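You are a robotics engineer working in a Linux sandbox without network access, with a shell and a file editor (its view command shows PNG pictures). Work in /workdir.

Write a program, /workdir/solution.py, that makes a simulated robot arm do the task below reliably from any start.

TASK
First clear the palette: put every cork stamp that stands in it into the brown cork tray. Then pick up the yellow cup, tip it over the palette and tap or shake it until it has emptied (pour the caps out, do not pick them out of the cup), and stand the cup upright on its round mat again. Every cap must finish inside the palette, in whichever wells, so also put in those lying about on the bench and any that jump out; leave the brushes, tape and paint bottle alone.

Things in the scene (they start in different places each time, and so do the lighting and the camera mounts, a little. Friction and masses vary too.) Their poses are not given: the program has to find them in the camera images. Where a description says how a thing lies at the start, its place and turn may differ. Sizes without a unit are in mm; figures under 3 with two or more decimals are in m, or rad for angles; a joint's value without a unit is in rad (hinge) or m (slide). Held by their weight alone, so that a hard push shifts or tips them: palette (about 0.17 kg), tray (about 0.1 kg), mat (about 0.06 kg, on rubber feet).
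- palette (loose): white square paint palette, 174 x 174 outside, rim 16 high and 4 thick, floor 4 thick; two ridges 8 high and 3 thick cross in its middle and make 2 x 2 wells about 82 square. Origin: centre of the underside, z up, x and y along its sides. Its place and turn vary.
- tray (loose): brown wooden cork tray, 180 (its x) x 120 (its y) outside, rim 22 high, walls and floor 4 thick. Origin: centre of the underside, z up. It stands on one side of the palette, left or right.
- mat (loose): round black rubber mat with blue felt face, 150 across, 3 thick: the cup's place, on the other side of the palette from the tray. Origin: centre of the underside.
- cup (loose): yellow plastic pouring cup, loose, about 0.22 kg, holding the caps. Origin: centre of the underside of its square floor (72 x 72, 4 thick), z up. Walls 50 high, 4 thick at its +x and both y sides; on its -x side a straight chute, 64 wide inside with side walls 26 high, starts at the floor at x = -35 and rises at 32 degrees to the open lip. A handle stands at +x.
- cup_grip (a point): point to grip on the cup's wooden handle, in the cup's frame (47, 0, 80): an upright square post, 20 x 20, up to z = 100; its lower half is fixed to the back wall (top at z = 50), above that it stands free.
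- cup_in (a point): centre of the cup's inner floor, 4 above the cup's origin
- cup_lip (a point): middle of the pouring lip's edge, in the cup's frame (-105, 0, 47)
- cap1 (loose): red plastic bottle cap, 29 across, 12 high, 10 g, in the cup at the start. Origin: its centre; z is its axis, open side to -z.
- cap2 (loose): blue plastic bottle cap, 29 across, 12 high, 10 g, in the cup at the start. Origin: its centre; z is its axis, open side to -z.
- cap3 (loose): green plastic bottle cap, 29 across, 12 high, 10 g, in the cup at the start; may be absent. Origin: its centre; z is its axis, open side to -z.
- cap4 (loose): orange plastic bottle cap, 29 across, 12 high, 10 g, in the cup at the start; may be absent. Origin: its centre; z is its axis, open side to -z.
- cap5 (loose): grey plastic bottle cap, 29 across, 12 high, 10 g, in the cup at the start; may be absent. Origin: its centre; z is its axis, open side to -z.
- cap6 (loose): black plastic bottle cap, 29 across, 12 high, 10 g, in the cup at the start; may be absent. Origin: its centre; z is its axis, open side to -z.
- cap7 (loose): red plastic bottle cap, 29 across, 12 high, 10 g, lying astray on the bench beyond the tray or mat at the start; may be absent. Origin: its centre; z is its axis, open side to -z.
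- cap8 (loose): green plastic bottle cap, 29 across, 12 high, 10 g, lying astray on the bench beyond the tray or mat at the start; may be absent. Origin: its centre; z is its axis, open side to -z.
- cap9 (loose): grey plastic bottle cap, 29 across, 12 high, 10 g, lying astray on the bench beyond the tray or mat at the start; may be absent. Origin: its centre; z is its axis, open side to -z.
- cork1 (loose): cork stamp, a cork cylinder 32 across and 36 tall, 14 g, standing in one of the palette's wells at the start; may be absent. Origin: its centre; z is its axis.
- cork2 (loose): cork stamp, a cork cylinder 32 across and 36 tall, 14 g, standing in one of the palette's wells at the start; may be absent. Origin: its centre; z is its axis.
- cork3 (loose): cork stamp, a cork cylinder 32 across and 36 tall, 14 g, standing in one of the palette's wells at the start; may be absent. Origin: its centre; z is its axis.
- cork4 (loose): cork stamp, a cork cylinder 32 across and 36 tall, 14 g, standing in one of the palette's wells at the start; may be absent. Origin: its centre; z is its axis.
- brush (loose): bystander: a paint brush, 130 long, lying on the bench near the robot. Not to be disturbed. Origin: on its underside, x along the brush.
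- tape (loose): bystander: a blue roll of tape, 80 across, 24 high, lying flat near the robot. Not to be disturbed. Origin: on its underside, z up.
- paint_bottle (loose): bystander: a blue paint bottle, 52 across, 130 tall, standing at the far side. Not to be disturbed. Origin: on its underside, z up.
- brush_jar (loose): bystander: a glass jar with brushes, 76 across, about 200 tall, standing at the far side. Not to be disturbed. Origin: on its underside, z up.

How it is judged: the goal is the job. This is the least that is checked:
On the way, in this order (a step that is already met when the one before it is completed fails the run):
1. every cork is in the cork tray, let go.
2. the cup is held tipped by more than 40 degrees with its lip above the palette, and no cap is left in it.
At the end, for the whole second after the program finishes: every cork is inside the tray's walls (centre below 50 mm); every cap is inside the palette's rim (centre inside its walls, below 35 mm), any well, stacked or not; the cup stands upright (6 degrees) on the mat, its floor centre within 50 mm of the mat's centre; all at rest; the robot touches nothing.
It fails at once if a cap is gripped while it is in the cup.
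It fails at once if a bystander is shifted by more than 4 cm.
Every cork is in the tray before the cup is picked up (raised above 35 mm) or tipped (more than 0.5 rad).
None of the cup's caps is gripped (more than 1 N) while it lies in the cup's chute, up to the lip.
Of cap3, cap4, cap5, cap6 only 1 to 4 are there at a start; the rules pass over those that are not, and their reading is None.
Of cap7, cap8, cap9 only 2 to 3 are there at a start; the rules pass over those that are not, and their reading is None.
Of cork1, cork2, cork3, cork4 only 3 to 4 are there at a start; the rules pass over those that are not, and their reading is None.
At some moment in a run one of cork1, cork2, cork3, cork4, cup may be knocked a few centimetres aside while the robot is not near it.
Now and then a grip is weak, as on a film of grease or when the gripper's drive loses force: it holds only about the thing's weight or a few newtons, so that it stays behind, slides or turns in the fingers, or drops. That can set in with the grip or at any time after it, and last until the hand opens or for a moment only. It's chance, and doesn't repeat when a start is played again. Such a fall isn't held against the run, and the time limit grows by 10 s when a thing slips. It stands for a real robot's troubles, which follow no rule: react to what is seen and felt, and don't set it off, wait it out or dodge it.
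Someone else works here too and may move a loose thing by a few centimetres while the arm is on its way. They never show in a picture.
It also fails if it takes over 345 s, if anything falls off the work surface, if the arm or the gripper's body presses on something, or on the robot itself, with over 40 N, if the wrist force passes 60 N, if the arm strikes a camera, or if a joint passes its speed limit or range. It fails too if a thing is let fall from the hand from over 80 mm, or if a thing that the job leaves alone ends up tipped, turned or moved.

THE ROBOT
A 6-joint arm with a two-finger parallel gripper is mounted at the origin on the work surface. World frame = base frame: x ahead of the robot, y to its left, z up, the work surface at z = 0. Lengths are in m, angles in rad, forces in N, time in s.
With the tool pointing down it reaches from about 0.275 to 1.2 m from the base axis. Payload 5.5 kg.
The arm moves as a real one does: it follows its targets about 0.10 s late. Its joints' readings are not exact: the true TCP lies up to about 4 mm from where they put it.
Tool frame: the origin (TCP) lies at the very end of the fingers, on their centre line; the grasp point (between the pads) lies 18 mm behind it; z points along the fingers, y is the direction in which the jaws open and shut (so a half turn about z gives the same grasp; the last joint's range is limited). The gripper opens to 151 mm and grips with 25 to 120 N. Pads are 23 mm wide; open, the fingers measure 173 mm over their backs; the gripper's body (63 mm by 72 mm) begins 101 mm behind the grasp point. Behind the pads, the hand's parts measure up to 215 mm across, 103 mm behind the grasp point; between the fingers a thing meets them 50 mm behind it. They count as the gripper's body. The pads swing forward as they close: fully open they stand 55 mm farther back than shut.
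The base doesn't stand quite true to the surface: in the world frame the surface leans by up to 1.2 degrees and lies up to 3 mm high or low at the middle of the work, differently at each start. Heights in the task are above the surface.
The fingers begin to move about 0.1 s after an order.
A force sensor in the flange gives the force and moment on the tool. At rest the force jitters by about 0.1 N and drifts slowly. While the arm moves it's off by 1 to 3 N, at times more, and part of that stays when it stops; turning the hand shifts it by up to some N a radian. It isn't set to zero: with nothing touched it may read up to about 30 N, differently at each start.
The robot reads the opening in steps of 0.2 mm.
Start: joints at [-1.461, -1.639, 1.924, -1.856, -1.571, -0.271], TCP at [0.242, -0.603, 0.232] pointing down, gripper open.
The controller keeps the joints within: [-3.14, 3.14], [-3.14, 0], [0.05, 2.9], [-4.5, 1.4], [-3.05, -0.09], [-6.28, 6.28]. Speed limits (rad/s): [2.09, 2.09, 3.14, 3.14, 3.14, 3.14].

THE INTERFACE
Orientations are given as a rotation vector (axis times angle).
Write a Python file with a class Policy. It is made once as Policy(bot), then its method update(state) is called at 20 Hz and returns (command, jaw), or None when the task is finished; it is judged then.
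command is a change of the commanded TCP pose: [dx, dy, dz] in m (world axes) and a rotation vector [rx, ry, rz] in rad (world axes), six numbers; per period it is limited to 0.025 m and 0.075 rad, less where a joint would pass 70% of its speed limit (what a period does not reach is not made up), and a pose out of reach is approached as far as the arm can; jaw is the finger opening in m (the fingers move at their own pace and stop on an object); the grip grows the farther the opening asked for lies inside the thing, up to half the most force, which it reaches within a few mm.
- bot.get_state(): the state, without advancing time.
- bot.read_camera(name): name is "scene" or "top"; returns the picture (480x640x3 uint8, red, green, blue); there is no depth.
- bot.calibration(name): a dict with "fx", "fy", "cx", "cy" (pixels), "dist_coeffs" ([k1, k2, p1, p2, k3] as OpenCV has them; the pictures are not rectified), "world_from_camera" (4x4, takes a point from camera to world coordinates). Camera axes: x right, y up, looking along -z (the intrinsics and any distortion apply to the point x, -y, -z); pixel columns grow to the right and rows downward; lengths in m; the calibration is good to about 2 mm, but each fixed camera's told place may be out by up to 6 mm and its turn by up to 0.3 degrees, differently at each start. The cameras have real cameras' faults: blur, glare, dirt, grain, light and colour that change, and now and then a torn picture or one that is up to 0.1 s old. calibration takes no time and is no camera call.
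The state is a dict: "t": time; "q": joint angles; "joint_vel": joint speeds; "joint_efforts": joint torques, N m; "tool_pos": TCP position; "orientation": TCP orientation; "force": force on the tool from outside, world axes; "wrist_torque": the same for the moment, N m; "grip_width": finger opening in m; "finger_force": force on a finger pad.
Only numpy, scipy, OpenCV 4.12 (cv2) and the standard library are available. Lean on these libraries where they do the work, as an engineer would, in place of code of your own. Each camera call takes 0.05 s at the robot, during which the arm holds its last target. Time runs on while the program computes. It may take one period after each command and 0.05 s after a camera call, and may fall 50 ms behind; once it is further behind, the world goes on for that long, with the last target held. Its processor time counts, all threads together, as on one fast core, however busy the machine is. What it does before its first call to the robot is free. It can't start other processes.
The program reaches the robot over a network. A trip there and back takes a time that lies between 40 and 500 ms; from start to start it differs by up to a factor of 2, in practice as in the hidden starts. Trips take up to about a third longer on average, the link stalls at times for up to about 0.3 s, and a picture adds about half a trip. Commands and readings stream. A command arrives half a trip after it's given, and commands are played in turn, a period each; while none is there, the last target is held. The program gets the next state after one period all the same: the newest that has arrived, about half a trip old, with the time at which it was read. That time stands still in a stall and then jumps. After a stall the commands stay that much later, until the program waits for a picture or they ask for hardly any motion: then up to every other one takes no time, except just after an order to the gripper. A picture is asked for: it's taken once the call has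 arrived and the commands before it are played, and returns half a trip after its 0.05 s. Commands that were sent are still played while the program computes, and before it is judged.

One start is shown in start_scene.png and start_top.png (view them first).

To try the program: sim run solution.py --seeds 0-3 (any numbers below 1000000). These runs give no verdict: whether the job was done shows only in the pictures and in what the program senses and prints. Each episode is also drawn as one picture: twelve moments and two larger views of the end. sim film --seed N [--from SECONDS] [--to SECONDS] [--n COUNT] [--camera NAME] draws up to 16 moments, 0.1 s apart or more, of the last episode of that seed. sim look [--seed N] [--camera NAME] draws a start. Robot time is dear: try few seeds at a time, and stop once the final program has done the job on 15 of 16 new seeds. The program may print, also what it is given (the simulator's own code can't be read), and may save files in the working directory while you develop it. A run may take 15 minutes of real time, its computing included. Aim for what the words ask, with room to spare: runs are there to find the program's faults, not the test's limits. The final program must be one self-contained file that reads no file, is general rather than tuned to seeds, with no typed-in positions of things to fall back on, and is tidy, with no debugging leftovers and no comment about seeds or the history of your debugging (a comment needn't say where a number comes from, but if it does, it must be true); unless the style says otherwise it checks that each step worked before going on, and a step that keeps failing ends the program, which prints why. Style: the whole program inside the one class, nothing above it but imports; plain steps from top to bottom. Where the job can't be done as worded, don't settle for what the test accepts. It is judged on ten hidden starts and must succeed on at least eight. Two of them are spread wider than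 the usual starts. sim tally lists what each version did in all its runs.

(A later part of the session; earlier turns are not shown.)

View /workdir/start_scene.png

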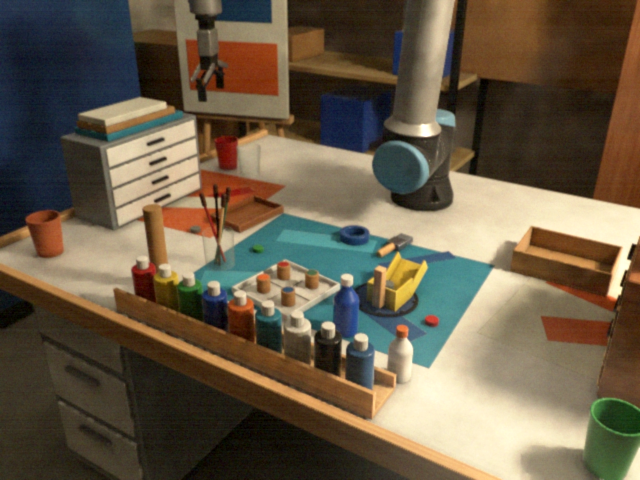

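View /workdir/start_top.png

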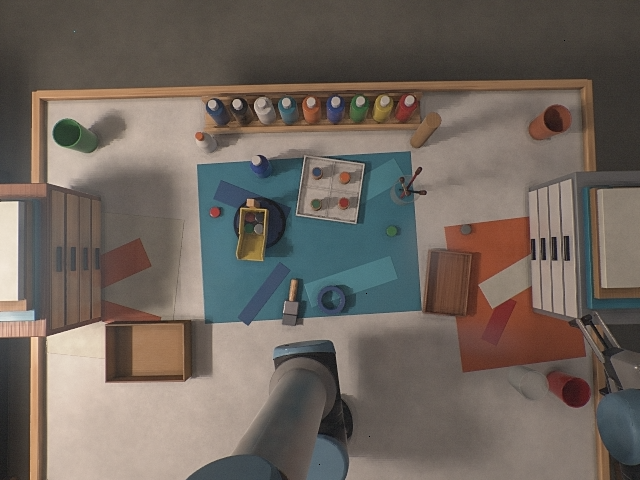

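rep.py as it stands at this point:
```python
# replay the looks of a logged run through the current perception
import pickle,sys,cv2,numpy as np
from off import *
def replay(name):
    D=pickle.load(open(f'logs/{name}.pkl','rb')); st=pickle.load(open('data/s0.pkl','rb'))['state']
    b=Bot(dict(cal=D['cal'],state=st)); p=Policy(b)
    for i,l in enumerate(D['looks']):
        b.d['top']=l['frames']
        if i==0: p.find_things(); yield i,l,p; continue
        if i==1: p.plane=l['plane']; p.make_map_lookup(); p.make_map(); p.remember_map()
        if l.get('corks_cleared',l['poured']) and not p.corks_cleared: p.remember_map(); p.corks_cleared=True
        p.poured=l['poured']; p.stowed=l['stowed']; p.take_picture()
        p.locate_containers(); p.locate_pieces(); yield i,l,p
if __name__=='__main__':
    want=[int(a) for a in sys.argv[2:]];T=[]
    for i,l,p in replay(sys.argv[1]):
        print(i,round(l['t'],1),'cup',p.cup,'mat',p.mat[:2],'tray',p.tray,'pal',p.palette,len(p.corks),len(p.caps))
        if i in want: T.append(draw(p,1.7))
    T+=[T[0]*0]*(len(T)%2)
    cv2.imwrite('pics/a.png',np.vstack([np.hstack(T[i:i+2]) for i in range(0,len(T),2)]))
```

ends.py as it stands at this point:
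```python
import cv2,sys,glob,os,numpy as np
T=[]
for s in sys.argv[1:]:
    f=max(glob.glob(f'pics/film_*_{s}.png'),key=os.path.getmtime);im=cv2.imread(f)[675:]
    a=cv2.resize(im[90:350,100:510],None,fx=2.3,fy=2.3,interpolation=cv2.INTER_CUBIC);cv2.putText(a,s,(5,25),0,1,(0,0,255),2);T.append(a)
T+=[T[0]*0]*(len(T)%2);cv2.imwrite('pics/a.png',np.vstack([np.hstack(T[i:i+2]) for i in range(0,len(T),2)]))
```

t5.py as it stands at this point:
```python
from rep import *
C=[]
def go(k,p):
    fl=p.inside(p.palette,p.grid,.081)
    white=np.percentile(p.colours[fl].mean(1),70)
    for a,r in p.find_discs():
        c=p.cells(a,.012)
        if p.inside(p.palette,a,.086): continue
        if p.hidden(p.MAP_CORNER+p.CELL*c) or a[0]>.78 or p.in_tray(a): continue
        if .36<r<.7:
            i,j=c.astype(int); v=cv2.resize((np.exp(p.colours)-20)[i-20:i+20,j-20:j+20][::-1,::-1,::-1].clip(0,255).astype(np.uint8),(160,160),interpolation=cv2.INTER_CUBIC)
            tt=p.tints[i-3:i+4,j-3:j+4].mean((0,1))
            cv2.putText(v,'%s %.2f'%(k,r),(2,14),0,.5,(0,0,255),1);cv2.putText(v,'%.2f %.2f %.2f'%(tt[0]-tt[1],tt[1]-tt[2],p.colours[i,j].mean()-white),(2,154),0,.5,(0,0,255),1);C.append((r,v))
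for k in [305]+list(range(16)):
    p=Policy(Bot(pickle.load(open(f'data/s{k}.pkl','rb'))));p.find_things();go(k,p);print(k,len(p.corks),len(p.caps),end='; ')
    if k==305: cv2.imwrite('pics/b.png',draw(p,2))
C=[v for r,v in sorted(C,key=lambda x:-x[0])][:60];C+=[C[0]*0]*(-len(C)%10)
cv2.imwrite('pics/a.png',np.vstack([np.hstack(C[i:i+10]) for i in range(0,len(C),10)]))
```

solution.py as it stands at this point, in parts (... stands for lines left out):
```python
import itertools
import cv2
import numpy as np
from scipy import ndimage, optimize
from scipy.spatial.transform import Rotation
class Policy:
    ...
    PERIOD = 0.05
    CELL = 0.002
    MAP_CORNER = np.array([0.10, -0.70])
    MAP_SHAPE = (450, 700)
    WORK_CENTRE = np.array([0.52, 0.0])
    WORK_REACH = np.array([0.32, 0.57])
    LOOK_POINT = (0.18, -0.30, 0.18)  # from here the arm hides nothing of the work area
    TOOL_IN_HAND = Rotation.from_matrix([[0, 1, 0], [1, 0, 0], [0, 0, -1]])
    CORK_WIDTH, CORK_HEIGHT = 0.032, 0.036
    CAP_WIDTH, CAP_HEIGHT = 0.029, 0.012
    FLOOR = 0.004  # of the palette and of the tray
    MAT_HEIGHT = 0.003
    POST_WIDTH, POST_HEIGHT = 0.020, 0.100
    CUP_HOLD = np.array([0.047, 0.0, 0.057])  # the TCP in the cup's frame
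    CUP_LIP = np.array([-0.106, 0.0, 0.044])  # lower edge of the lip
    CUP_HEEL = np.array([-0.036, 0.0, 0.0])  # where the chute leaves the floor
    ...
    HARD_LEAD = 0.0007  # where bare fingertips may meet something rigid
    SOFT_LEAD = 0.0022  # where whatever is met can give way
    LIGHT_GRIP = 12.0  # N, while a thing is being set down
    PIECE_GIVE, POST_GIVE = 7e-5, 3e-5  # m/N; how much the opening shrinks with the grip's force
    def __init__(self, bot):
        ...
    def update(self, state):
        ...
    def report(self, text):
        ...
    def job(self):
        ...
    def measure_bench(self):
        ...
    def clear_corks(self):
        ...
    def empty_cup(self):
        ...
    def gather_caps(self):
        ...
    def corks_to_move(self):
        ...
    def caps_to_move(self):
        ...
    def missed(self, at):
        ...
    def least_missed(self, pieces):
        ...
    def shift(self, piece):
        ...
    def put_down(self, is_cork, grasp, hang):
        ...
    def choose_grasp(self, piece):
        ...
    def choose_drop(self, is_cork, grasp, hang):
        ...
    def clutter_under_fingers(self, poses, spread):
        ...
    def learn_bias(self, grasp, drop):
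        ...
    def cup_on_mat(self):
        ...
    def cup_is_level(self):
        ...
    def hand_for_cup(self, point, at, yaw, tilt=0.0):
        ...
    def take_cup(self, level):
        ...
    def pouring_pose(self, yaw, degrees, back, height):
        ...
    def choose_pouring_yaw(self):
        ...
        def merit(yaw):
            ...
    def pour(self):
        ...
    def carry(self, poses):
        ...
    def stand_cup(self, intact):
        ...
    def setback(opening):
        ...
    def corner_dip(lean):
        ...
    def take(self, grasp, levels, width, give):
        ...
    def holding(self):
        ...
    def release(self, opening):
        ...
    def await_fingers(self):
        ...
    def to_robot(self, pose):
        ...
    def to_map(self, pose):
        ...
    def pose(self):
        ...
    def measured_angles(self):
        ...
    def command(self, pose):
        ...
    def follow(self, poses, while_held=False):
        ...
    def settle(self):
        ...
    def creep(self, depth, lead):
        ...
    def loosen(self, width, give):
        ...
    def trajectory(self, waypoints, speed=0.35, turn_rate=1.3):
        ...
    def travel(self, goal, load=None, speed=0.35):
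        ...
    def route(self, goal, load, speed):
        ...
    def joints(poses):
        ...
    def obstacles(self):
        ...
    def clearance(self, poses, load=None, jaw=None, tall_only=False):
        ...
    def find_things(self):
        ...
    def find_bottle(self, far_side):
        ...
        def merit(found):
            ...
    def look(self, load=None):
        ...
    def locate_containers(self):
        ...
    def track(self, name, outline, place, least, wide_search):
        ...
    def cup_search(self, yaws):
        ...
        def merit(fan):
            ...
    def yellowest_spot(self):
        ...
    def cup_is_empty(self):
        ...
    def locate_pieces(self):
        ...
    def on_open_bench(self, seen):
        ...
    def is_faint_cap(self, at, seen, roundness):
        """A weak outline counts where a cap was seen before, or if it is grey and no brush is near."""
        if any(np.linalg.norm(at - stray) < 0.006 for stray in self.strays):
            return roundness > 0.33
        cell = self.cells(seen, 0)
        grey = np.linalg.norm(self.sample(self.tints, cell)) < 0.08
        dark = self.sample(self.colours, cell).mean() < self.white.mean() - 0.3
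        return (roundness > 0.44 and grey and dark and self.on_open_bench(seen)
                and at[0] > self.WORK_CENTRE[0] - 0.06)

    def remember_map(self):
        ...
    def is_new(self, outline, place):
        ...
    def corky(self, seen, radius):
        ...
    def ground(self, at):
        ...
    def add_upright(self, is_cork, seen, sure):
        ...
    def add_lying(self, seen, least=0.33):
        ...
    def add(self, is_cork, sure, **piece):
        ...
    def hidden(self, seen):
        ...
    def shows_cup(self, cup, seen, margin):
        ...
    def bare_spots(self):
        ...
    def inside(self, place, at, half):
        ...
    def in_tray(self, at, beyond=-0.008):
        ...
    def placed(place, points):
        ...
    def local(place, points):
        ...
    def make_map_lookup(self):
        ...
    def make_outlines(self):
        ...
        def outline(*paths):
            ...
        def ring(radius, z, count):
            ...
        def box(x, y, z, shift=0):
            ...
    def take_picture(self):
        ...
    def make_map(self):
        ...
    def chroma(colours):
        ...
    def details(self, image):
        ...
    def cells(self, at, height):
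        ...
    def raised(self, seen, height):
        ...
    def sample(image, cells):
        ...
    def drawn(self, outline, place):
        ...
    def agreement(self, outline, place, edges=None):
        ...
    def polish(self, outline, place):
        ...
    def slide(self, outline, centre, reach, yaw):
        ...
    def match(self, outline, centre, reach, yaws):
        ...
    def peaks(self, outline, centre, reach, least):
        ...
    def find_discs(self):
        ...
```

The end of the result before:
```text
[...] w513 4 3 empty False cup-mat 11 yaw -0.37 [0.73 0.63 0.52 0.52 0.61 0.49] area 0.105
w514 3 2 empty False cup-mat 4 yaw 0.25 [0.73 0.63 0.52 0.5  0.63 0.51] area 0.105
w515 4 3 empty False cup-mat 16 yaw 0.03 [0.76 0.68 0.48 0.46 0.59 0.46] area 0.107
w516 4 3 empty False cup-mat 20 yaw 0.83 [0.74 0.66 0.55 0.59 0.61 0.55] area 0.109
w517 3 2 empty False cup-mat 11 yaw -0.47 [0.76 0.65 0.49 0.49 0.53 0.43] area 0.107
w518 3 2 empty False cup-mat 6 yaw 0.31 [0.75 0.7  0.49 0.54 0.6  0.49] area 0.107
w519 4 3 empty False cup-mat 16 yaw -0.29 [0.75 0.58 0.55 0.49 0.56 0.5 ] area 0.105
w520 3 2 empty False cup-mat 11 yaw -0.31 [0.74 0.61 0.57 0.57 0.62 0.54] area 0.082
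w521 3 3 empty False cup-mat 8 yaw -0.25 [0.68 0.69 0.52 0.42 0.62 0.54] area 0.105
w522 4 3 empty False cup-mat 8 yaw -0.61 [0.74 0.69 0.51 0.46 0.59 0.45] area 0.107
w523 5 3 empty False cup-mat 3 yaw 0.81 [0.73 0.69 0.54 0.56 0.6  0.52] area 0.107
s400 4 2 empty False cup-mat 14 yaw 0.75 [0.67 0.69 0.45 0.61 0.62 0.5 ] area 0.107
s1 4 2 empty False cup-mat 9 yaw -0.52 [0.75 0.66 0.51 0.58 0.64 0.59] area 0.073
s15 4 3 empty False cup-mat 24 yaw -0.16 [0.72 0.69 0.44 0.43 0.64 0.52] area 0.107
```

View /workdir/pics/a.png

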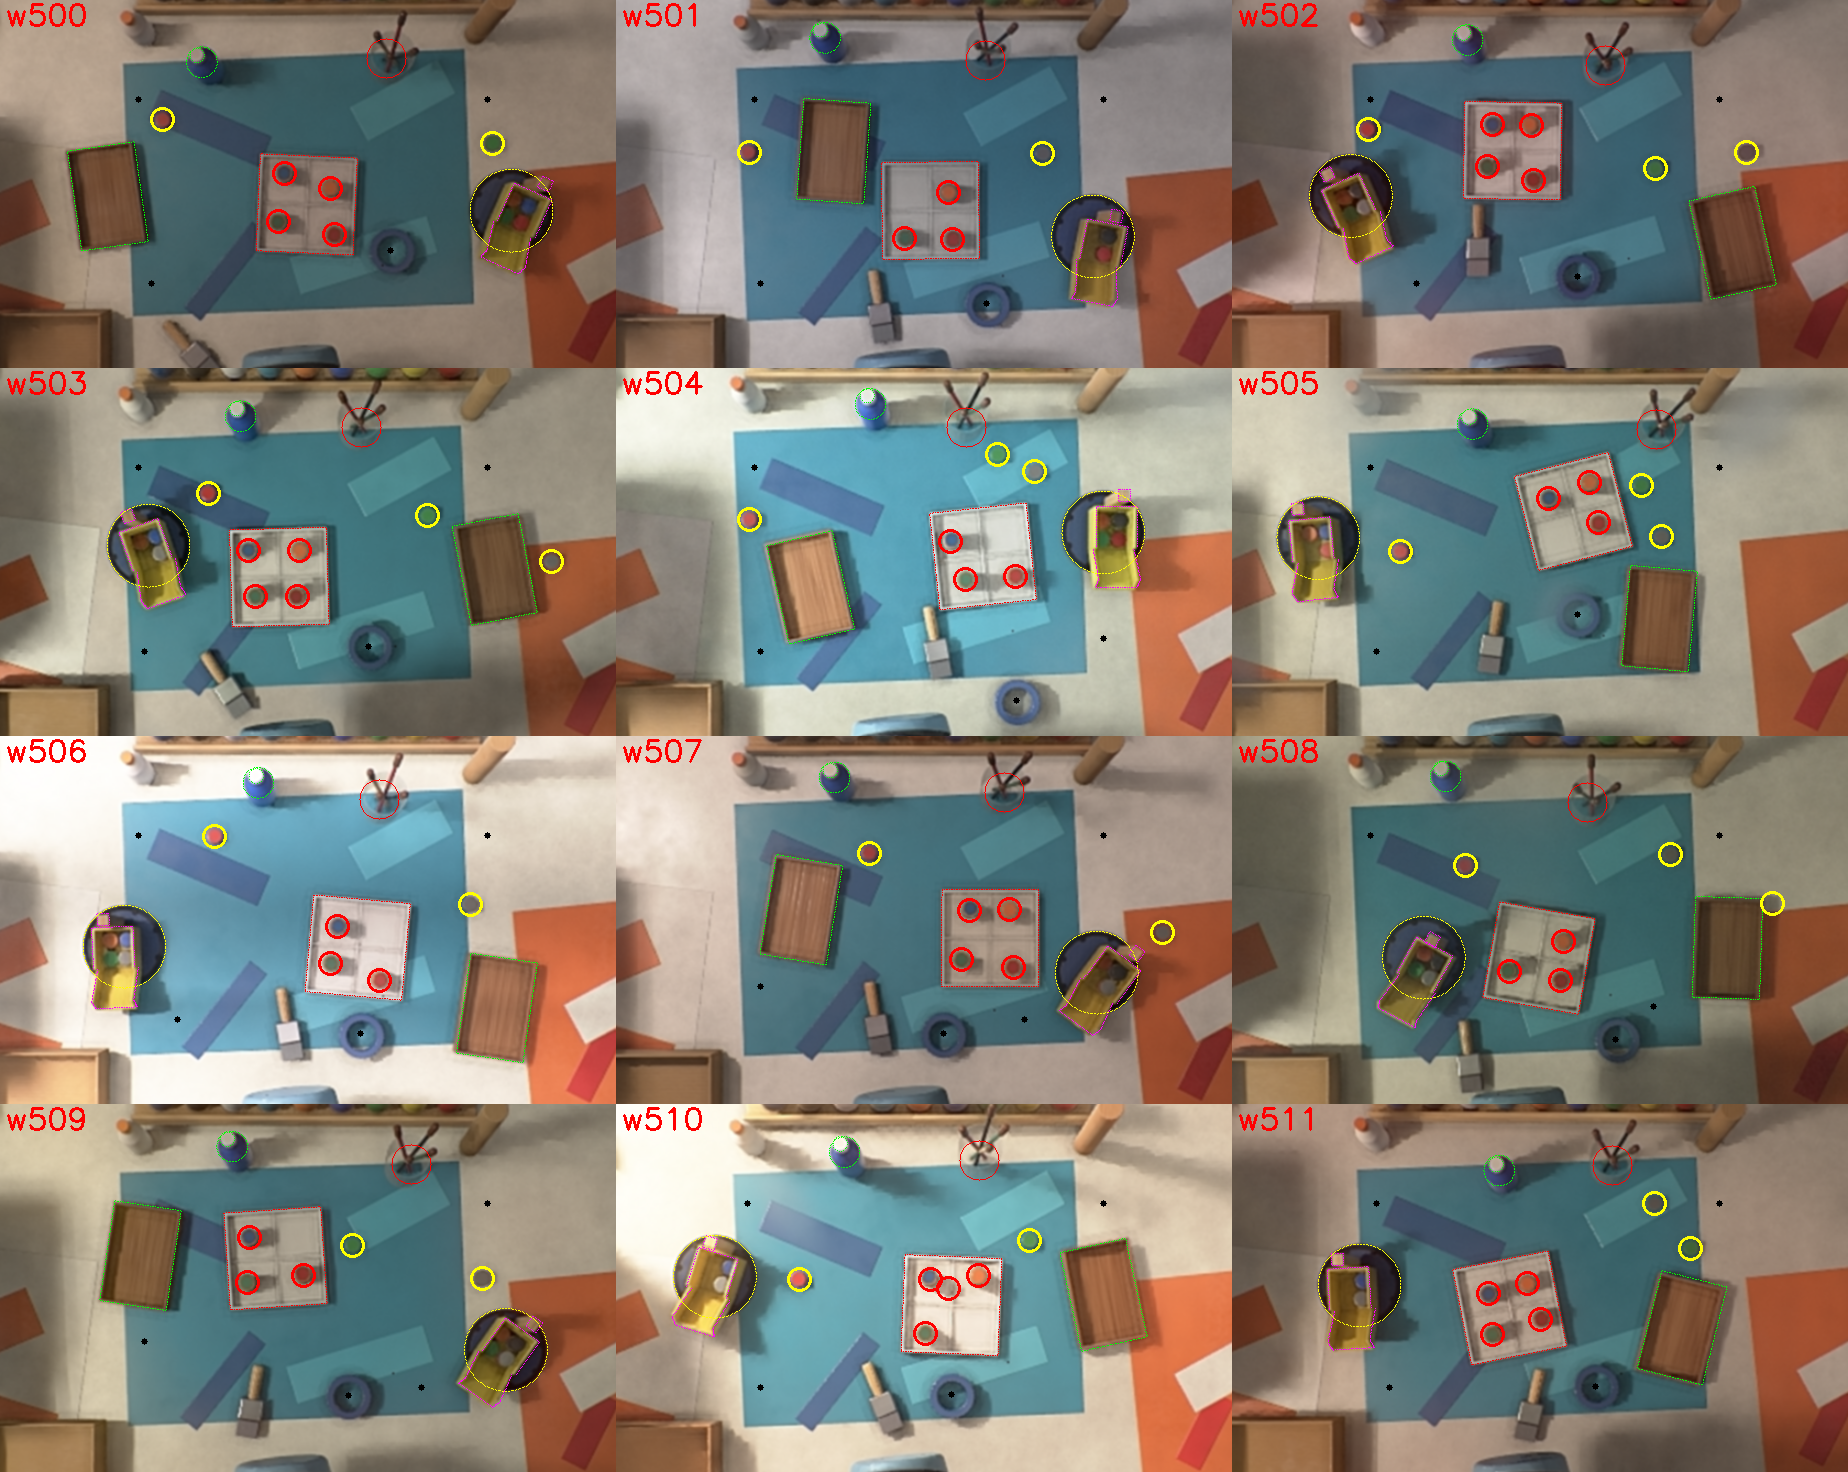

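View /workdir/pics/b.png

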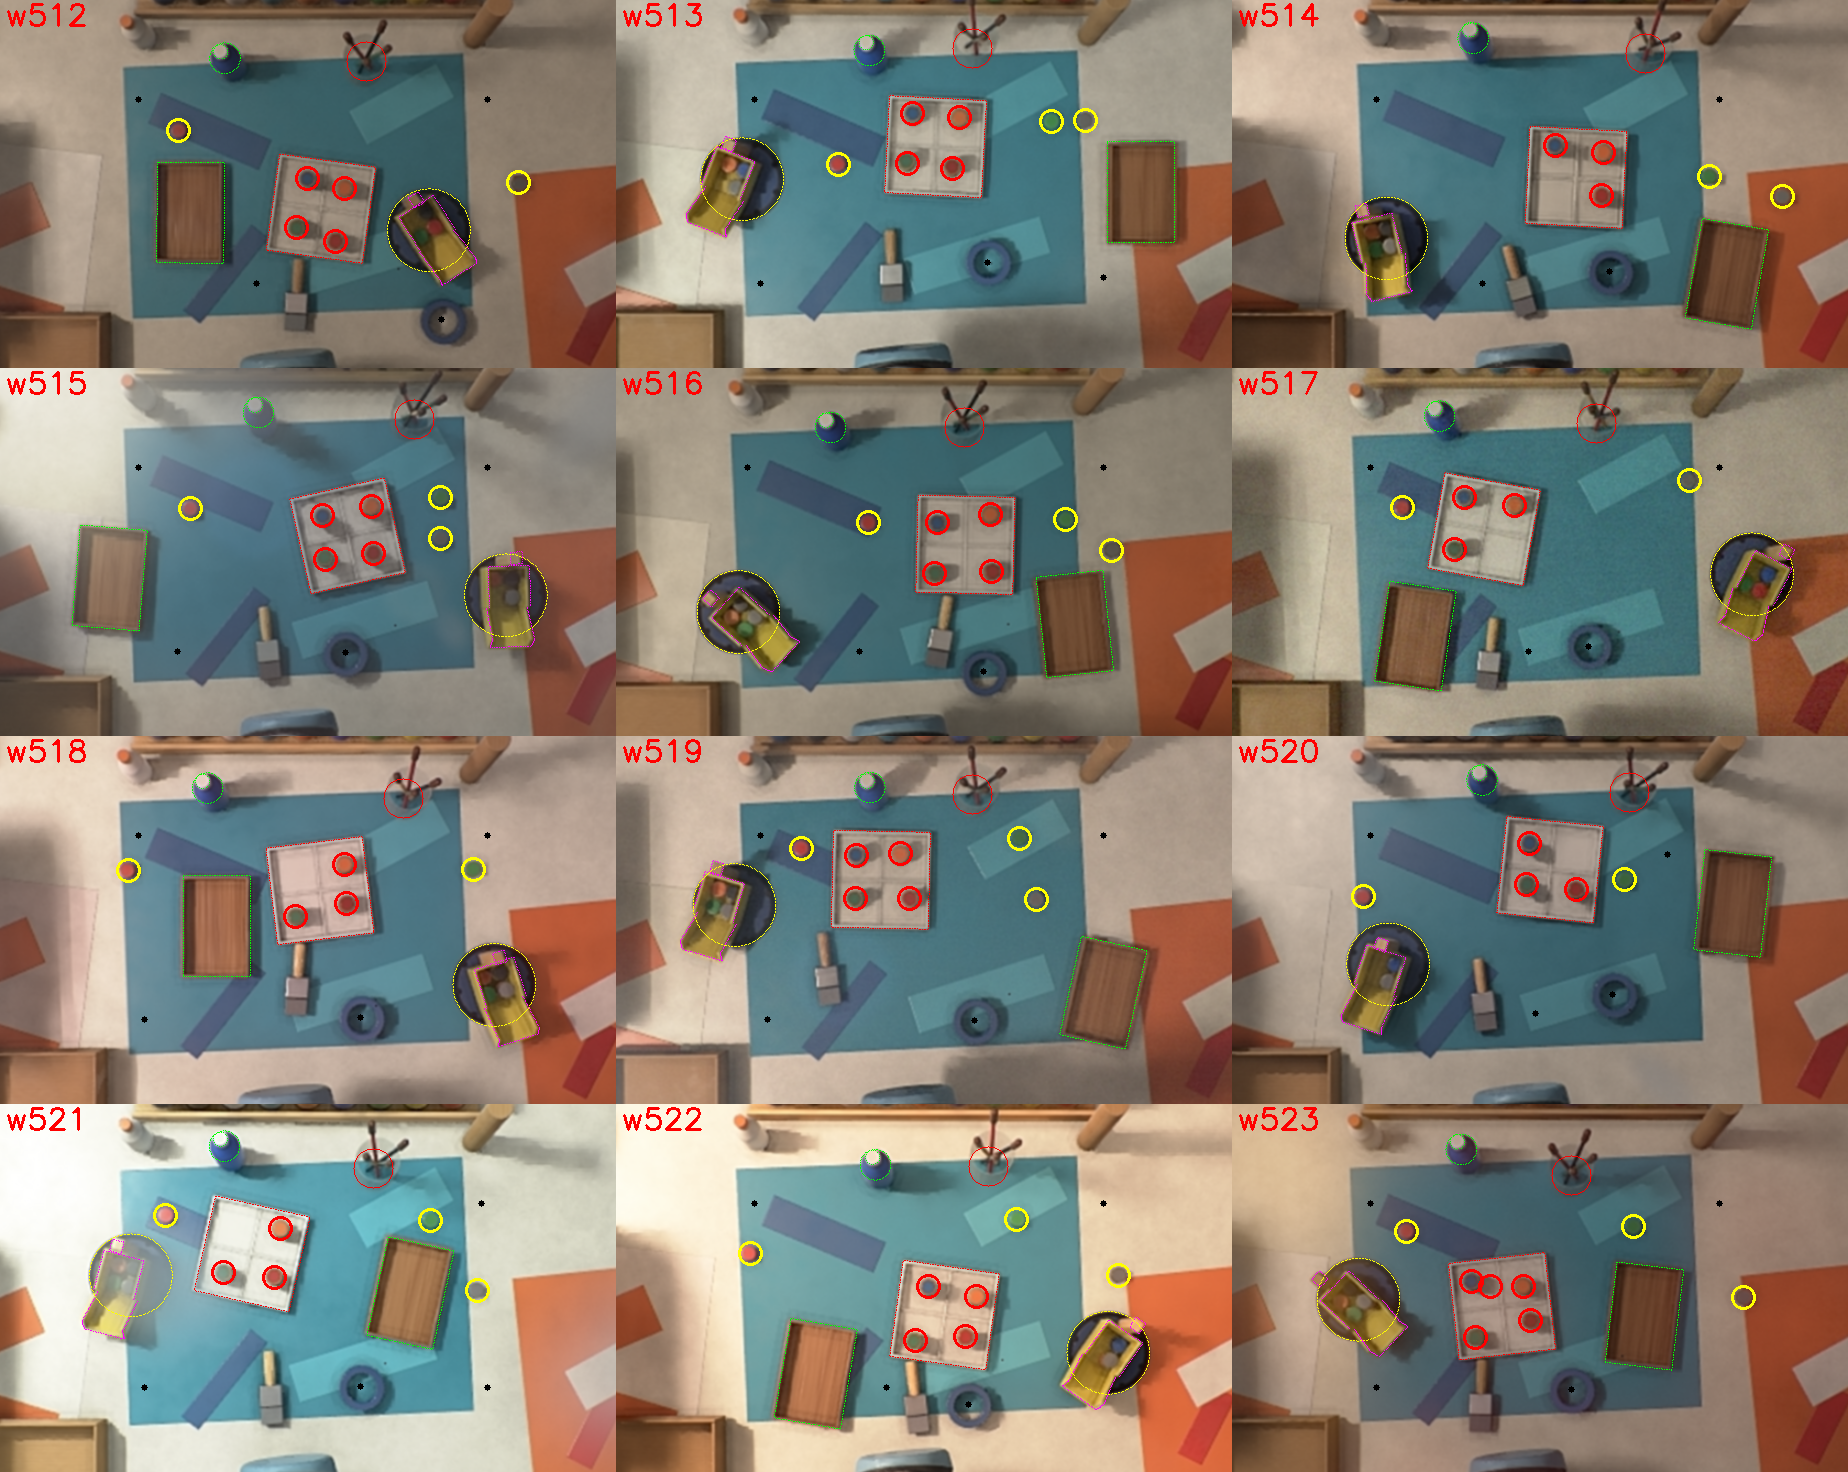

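```bash
cd /workdir && cat > t9.py <<'E'
from rep import *
import glob
R=[];B=[]
for f in sorted(glob.glob('data/*.pkl')):
    p=Policy(Bot(pickle.load(open(f,'rb'))));p.find_things()
    fl=p.inside(p.palette,p.grid,.081); t=cv2.blur(np.linalg.norm(p.details(p.tints*fl[...,None]),axis=2)*fl,(9,9))
    for a,r in p.find_discs():
        c=p.cells(a,.012)
        if p.inside(p.palette,a,.086): R.append((round(p.sample(t,c)[0],3),round(r,2),f[5:-4],p.corky(p.MAP_CORNER+p.CELL*c,.014)))
        elif any(np.linalg.norm(a-q['at'])<.005 for q in p.caps): B.append(round(r,2))
print([x for x in sorted(R) if .025<x[0]<.14 or (x[0]<.1 and x[1]>.5)]); print(sorted(r for t,r,*_ in R if t>.09)[:8]); print(sorted(B)[:12])
E
python3 t9.py
```

```text
[(0.015, 0.53, 'w516', False), (0.026, 0.34, 'w509', False), (0.027, 0.27, 'w521', False), (0.027, 0.38, 's0', False), (0.028, 0.33, 'w509', False), (0.028, 0.45, 'w517', False), (0.029, 0.24, 'w516', False), (0.029, 0.3, 'w509', False), (0.03, 0.27, 'w503', False), (0.031, 0.32, 's11', False), (0.033, 0.25, 's9', False), (0.034, 0.33, 's11', False), (0.038, 0.42, 'w511', False), (0.039, 0.36, 's9', False), (0.04, 0.3, 's9', False), (0.04, 0.36, 'w523', False), (0.049, 0.38, 'w510', False), (0.051, 0.23, 's4', False), (0.053, 0.49, 'w523', False), (0.054, 0.26, 'w510', False), (0.056, 0.28, 'w503', False), (0.057, 0.3, 'w511', False), (0.06, 0.26, 's400', False), (0.063, 0.31, 'w510', False), (0.069, 0.47, 's0', False), (0.08, 0.4, 'w523', False), (0.082, 0.76, 'w521', False), (0.097, 0.74, 's0', False), (0.104, 0.3, 'w509', False), (0.105, 0.85, 's3', False), (0.107, 0.61, 's1', False), (0.112, 0.85, 's8', False), (0.114, 0.75, 'w523', True), (0.114, 0.8, 'w515', False), (0.115, 0.71, 's11', False), (0.115, 0.77, 'w517', False), (0.115, 0.83, 'w506', False), (0.118, 0.81, 's4', True), (0.121, 0.78, 'w501', False), (0.121, 0.88, 's14', False), (0.126, 0.68, 'w502', True), (0.127, 0.69, 'w508', False), (0.127, 0.74, 'w510', True), (0.127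, 0.75, 'w511', True), (0.132, 0.76, 'w500', False), (0.132, 0.77, 'w520', False), (0.133, 0.63, 'w516', False), (0.135, 0.76, 'w519', False), (0.136, 0.77, 'w518', False), (0.136, 0.79, 's15', False), (0.137, 0.82, 's400', False), (0.138, 0.77, 's305', False), (0.139, 0.8, 's12', True)]
[0.3, 0.61, 0.62, 0.63, 0.64, 0.65, 0.67, 0.68]
[0.44, 0.55, 0.56, 0.59, 0.67, 0.67, 0.73, 0.73, 0.74, 0.75, 0.76, 0.76]
```

```bash
cd /workdir && sed -i 's/for k in \[305\]+list(range(16)):/for k in ["s305","s400"]+["w%d"%i for i in range(500,524)]:/; s#data/s{k}#data/{k}#; s/if .36<r<.7:/if .33<r<.7 and a[0]>.27:/' t5.py && python3 t5.py >/dev/null
```

View /workdir/pics/a.png

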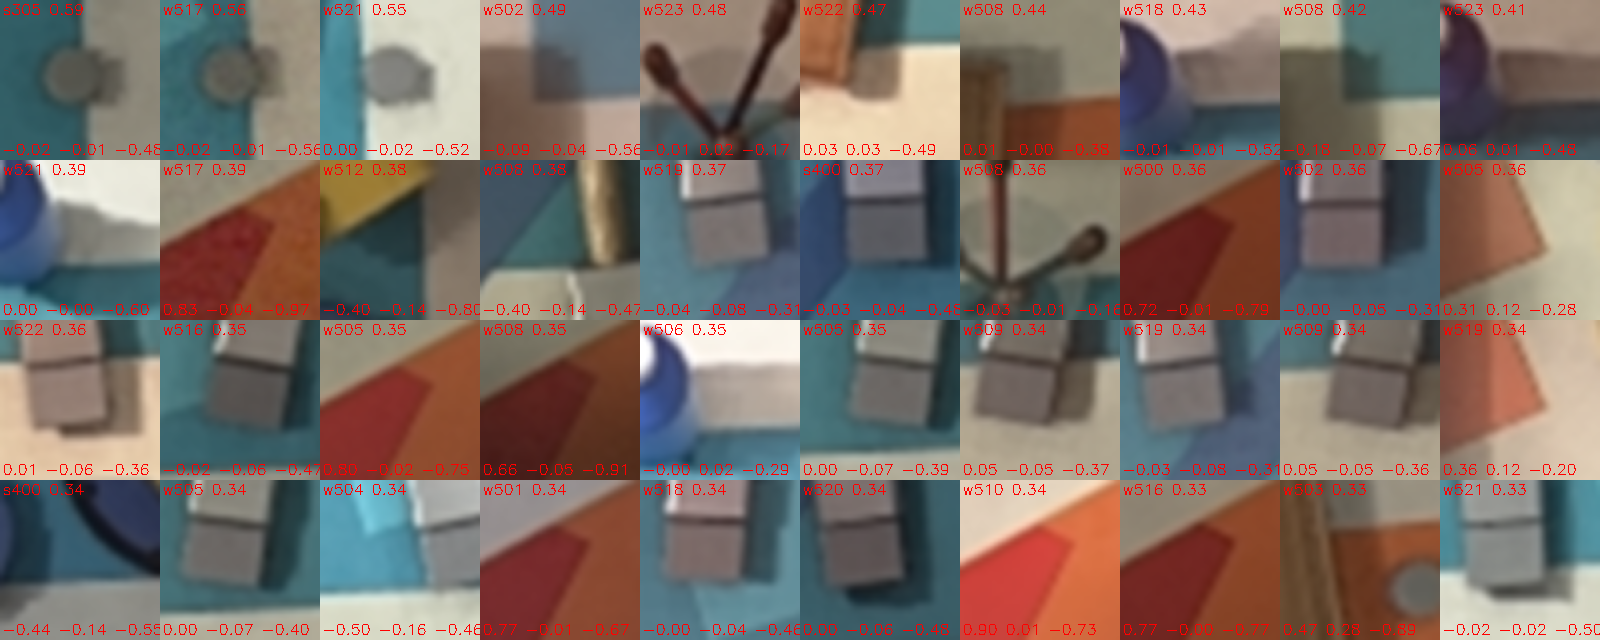

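```bash
cd /workdir && sed -i 's/return (roundness > 0.44 and grey/return (roundness > 0.48 and grey/' solution.py && awk 'length>105' solution.py; md5sum solution.py; sim run solution.py --seeds 600-603 | grep -v "delivered\|printed\|drawn" | cut -c1-260 | sed 's/(forces smoothed.*limit)//'; python3 ends.py 600 601 602 603
```

View /workdir/pics/a.png

```text
a593d6b2af9b8ea772b0c14091db0e5e  solution.py
seed 600: ran (201.98 s, 5.93 s of it while the program computed)
  peaks : {'wrist_N': 30.04, 'joint_speed': 0.57}; upsets: ['cork3 knocked at 12.3 s']
    100.1 s  something is in the way, looking again
    137.9 s  cup tipped and shaken
    148.0 s  cup set down
    199.1 s  done: 4 corks seen in the tray, 6 caps seen in the palette, cup on its mat
seed 601: ran (201.91 s, 5.45 s of it while the program computed)
  peaks : {'wrist_N': 25.36, 'joint_speed': 0.54}; upsets: ['cork3 knocked at 35.3 s']
    129.1 s  cup tipped and shaken
    141.6 s  cup set down
    198.5 s  done: 3 corks seen in the tray, 7 caps seen in the palette, cup on its mat
seed 602: ran (246.37 s, 5.74 s of it while the program computed)
  peaks : {'wrist_N': 24.27, 'joint_speed': 0.57}
    156.2 s  cup tipped and shaken
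    169.4 s  cup set down
    193.9 s  cap slipped out
    242.9 s  done: 4 corks seen in the tray, 7 caps seen in the palette, cup on its mat
seed 603: ran (195.07 s, 6.02 s of it while the program computed)
  peaks : {'wrist_N': 20.92, 'joint_speed': 0.57}
    127.0 s  cup tipped and shaken
    136.8 s  cup set down
    192.3 s  done: 4 corks seen in the tray, 7 caps seen in the palette, cup on its mat
4 run
```

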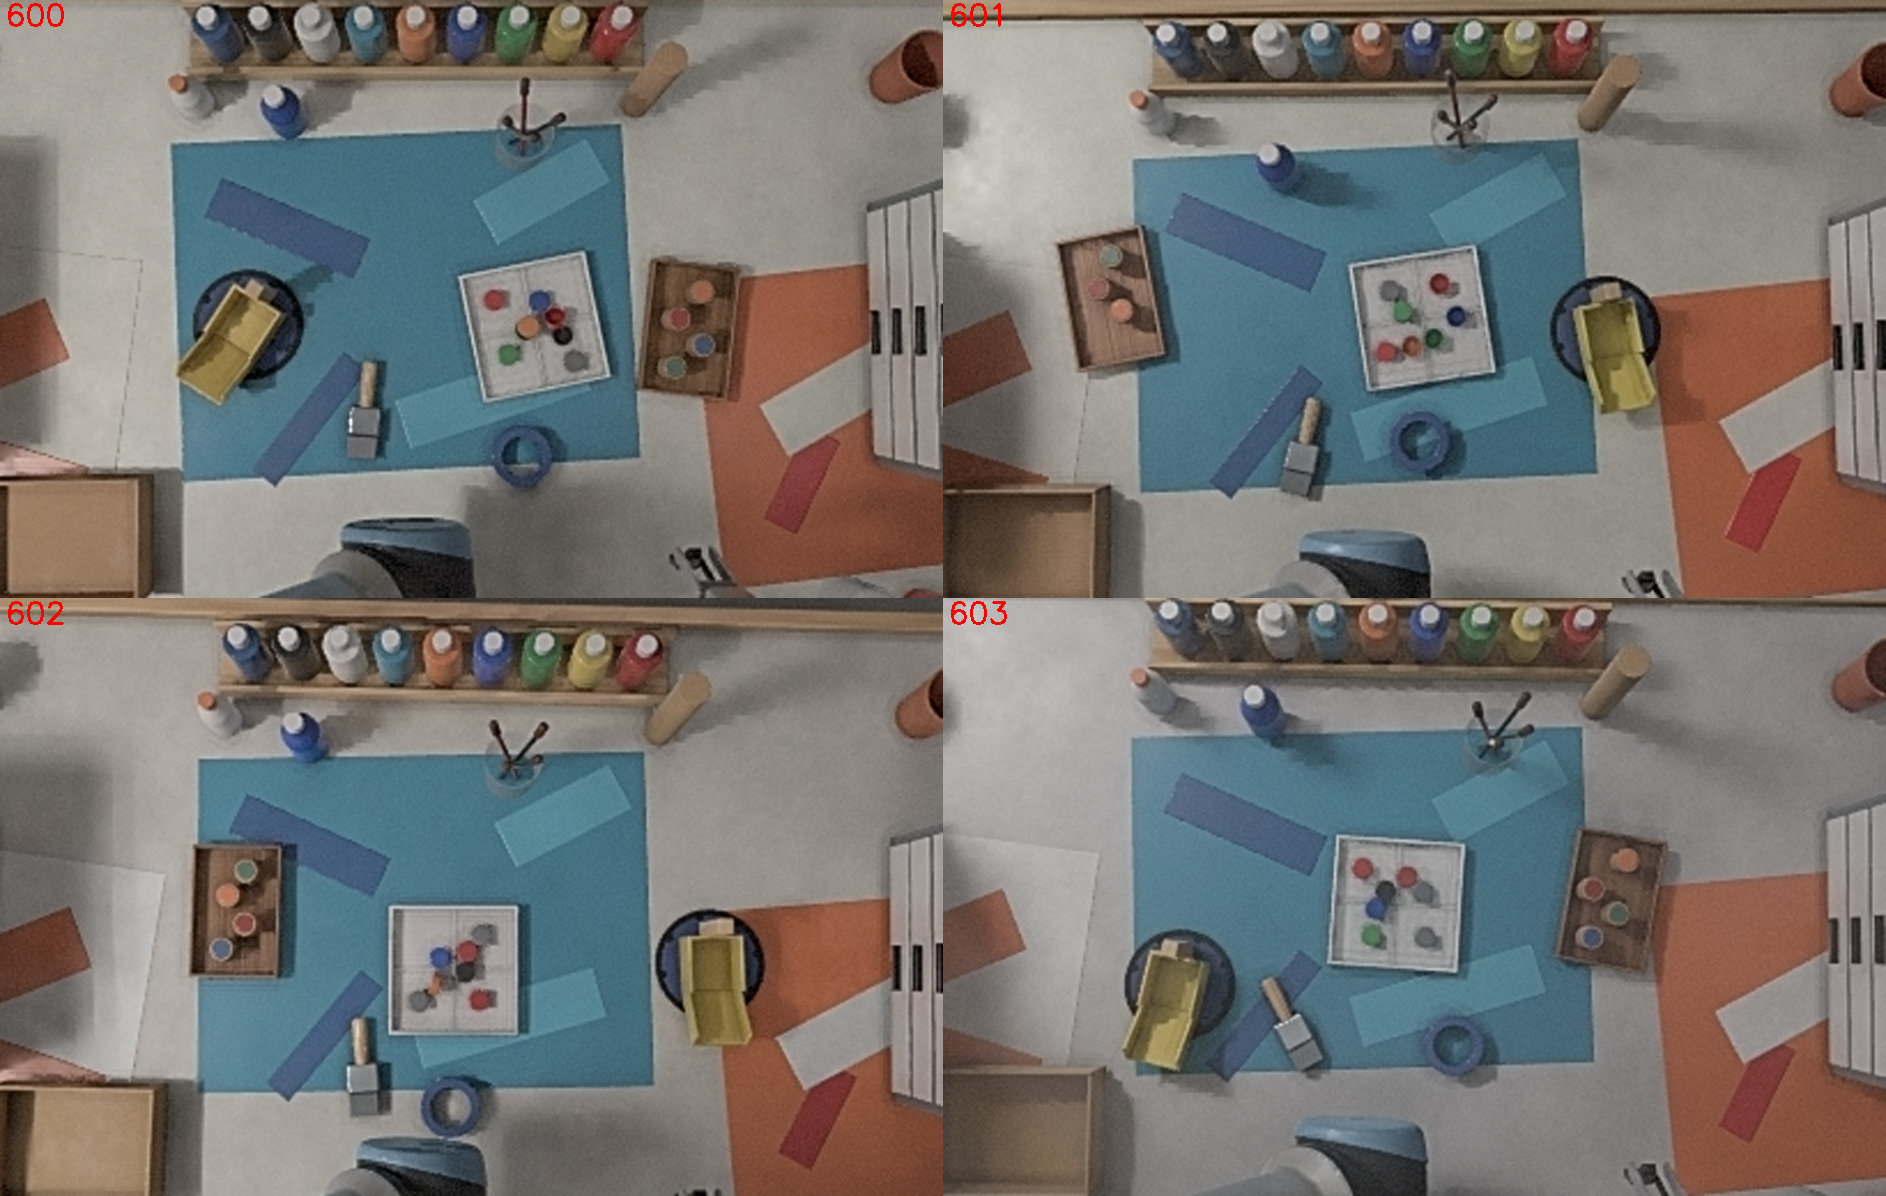

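```bash
cd /workdir && cp $(ls -t pics/film_*_602.png | head -1) pics/b.png; sim run solution.py --seeds 604-607 | grep -v "delivered\|printed\|drawn" | cut -c1-260 | sed 's/(forces smoothed.*limit)//'; python3 ends.py 604 605 606 607
```

View /workdir/pics/b.png

View /workdir/pics/a.png

```text
seed 604: ran (170.52 s, 5.34 s of it while the program computed)
  peaks : {'wrist_N': 25.16, 'joint_speed': 0.56}; upsets: ['tray was moved 19 mm at 7.0 s', 'cork2 knocked at 40.5 s']
    117.5 s  cup tipped and shaken
    129.4 s  cup set down
    167.4 s  done: 3 corks seen in the tray, 6 caps seen in the palette, cup on its mat
seed 605: ran (192.31 s, 5.86 s of it while the program computed)
  peaks : {'wrist_N': 18.26, 'joint_speed': 0.53}
    129.5 s  cup tipped and shaken
    140.5 s  cup set down
    189.4 s  done: 4 corks seen in the tray, 6 caps seen in the palette, cup on its mat
seed 606: ran (237.13 s, 6.12 s of it while the program computed)
  peaks : {'wrist_N': 27.28, 'joint_speed': 0.58}; upsets: ['tray was moved 31 mm at 21.0 s', 'cork3 knocked at 49.7 s']
    157.3 s  cup tipped and shaken
    170.2 s  cup set down
    233.5 s  done: 4 corks seen in the tray, 7 caps seen in the palette, cup on its mat
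seed 607: ran (218.13 s, 5.66 s of it while the program computed)
  peaks : {'wrist_N': 23.86, 'joint_speed': 0.58}; upsets: ['tray was moved 21 mm at 19.5 s']
    134.9 s  cup tipped and shaken
    146.8 s  cup set down
    214.8 s  done: 3 corks seen in the tray, 5 caps seen in the palette, cup on its mat
4 run
```

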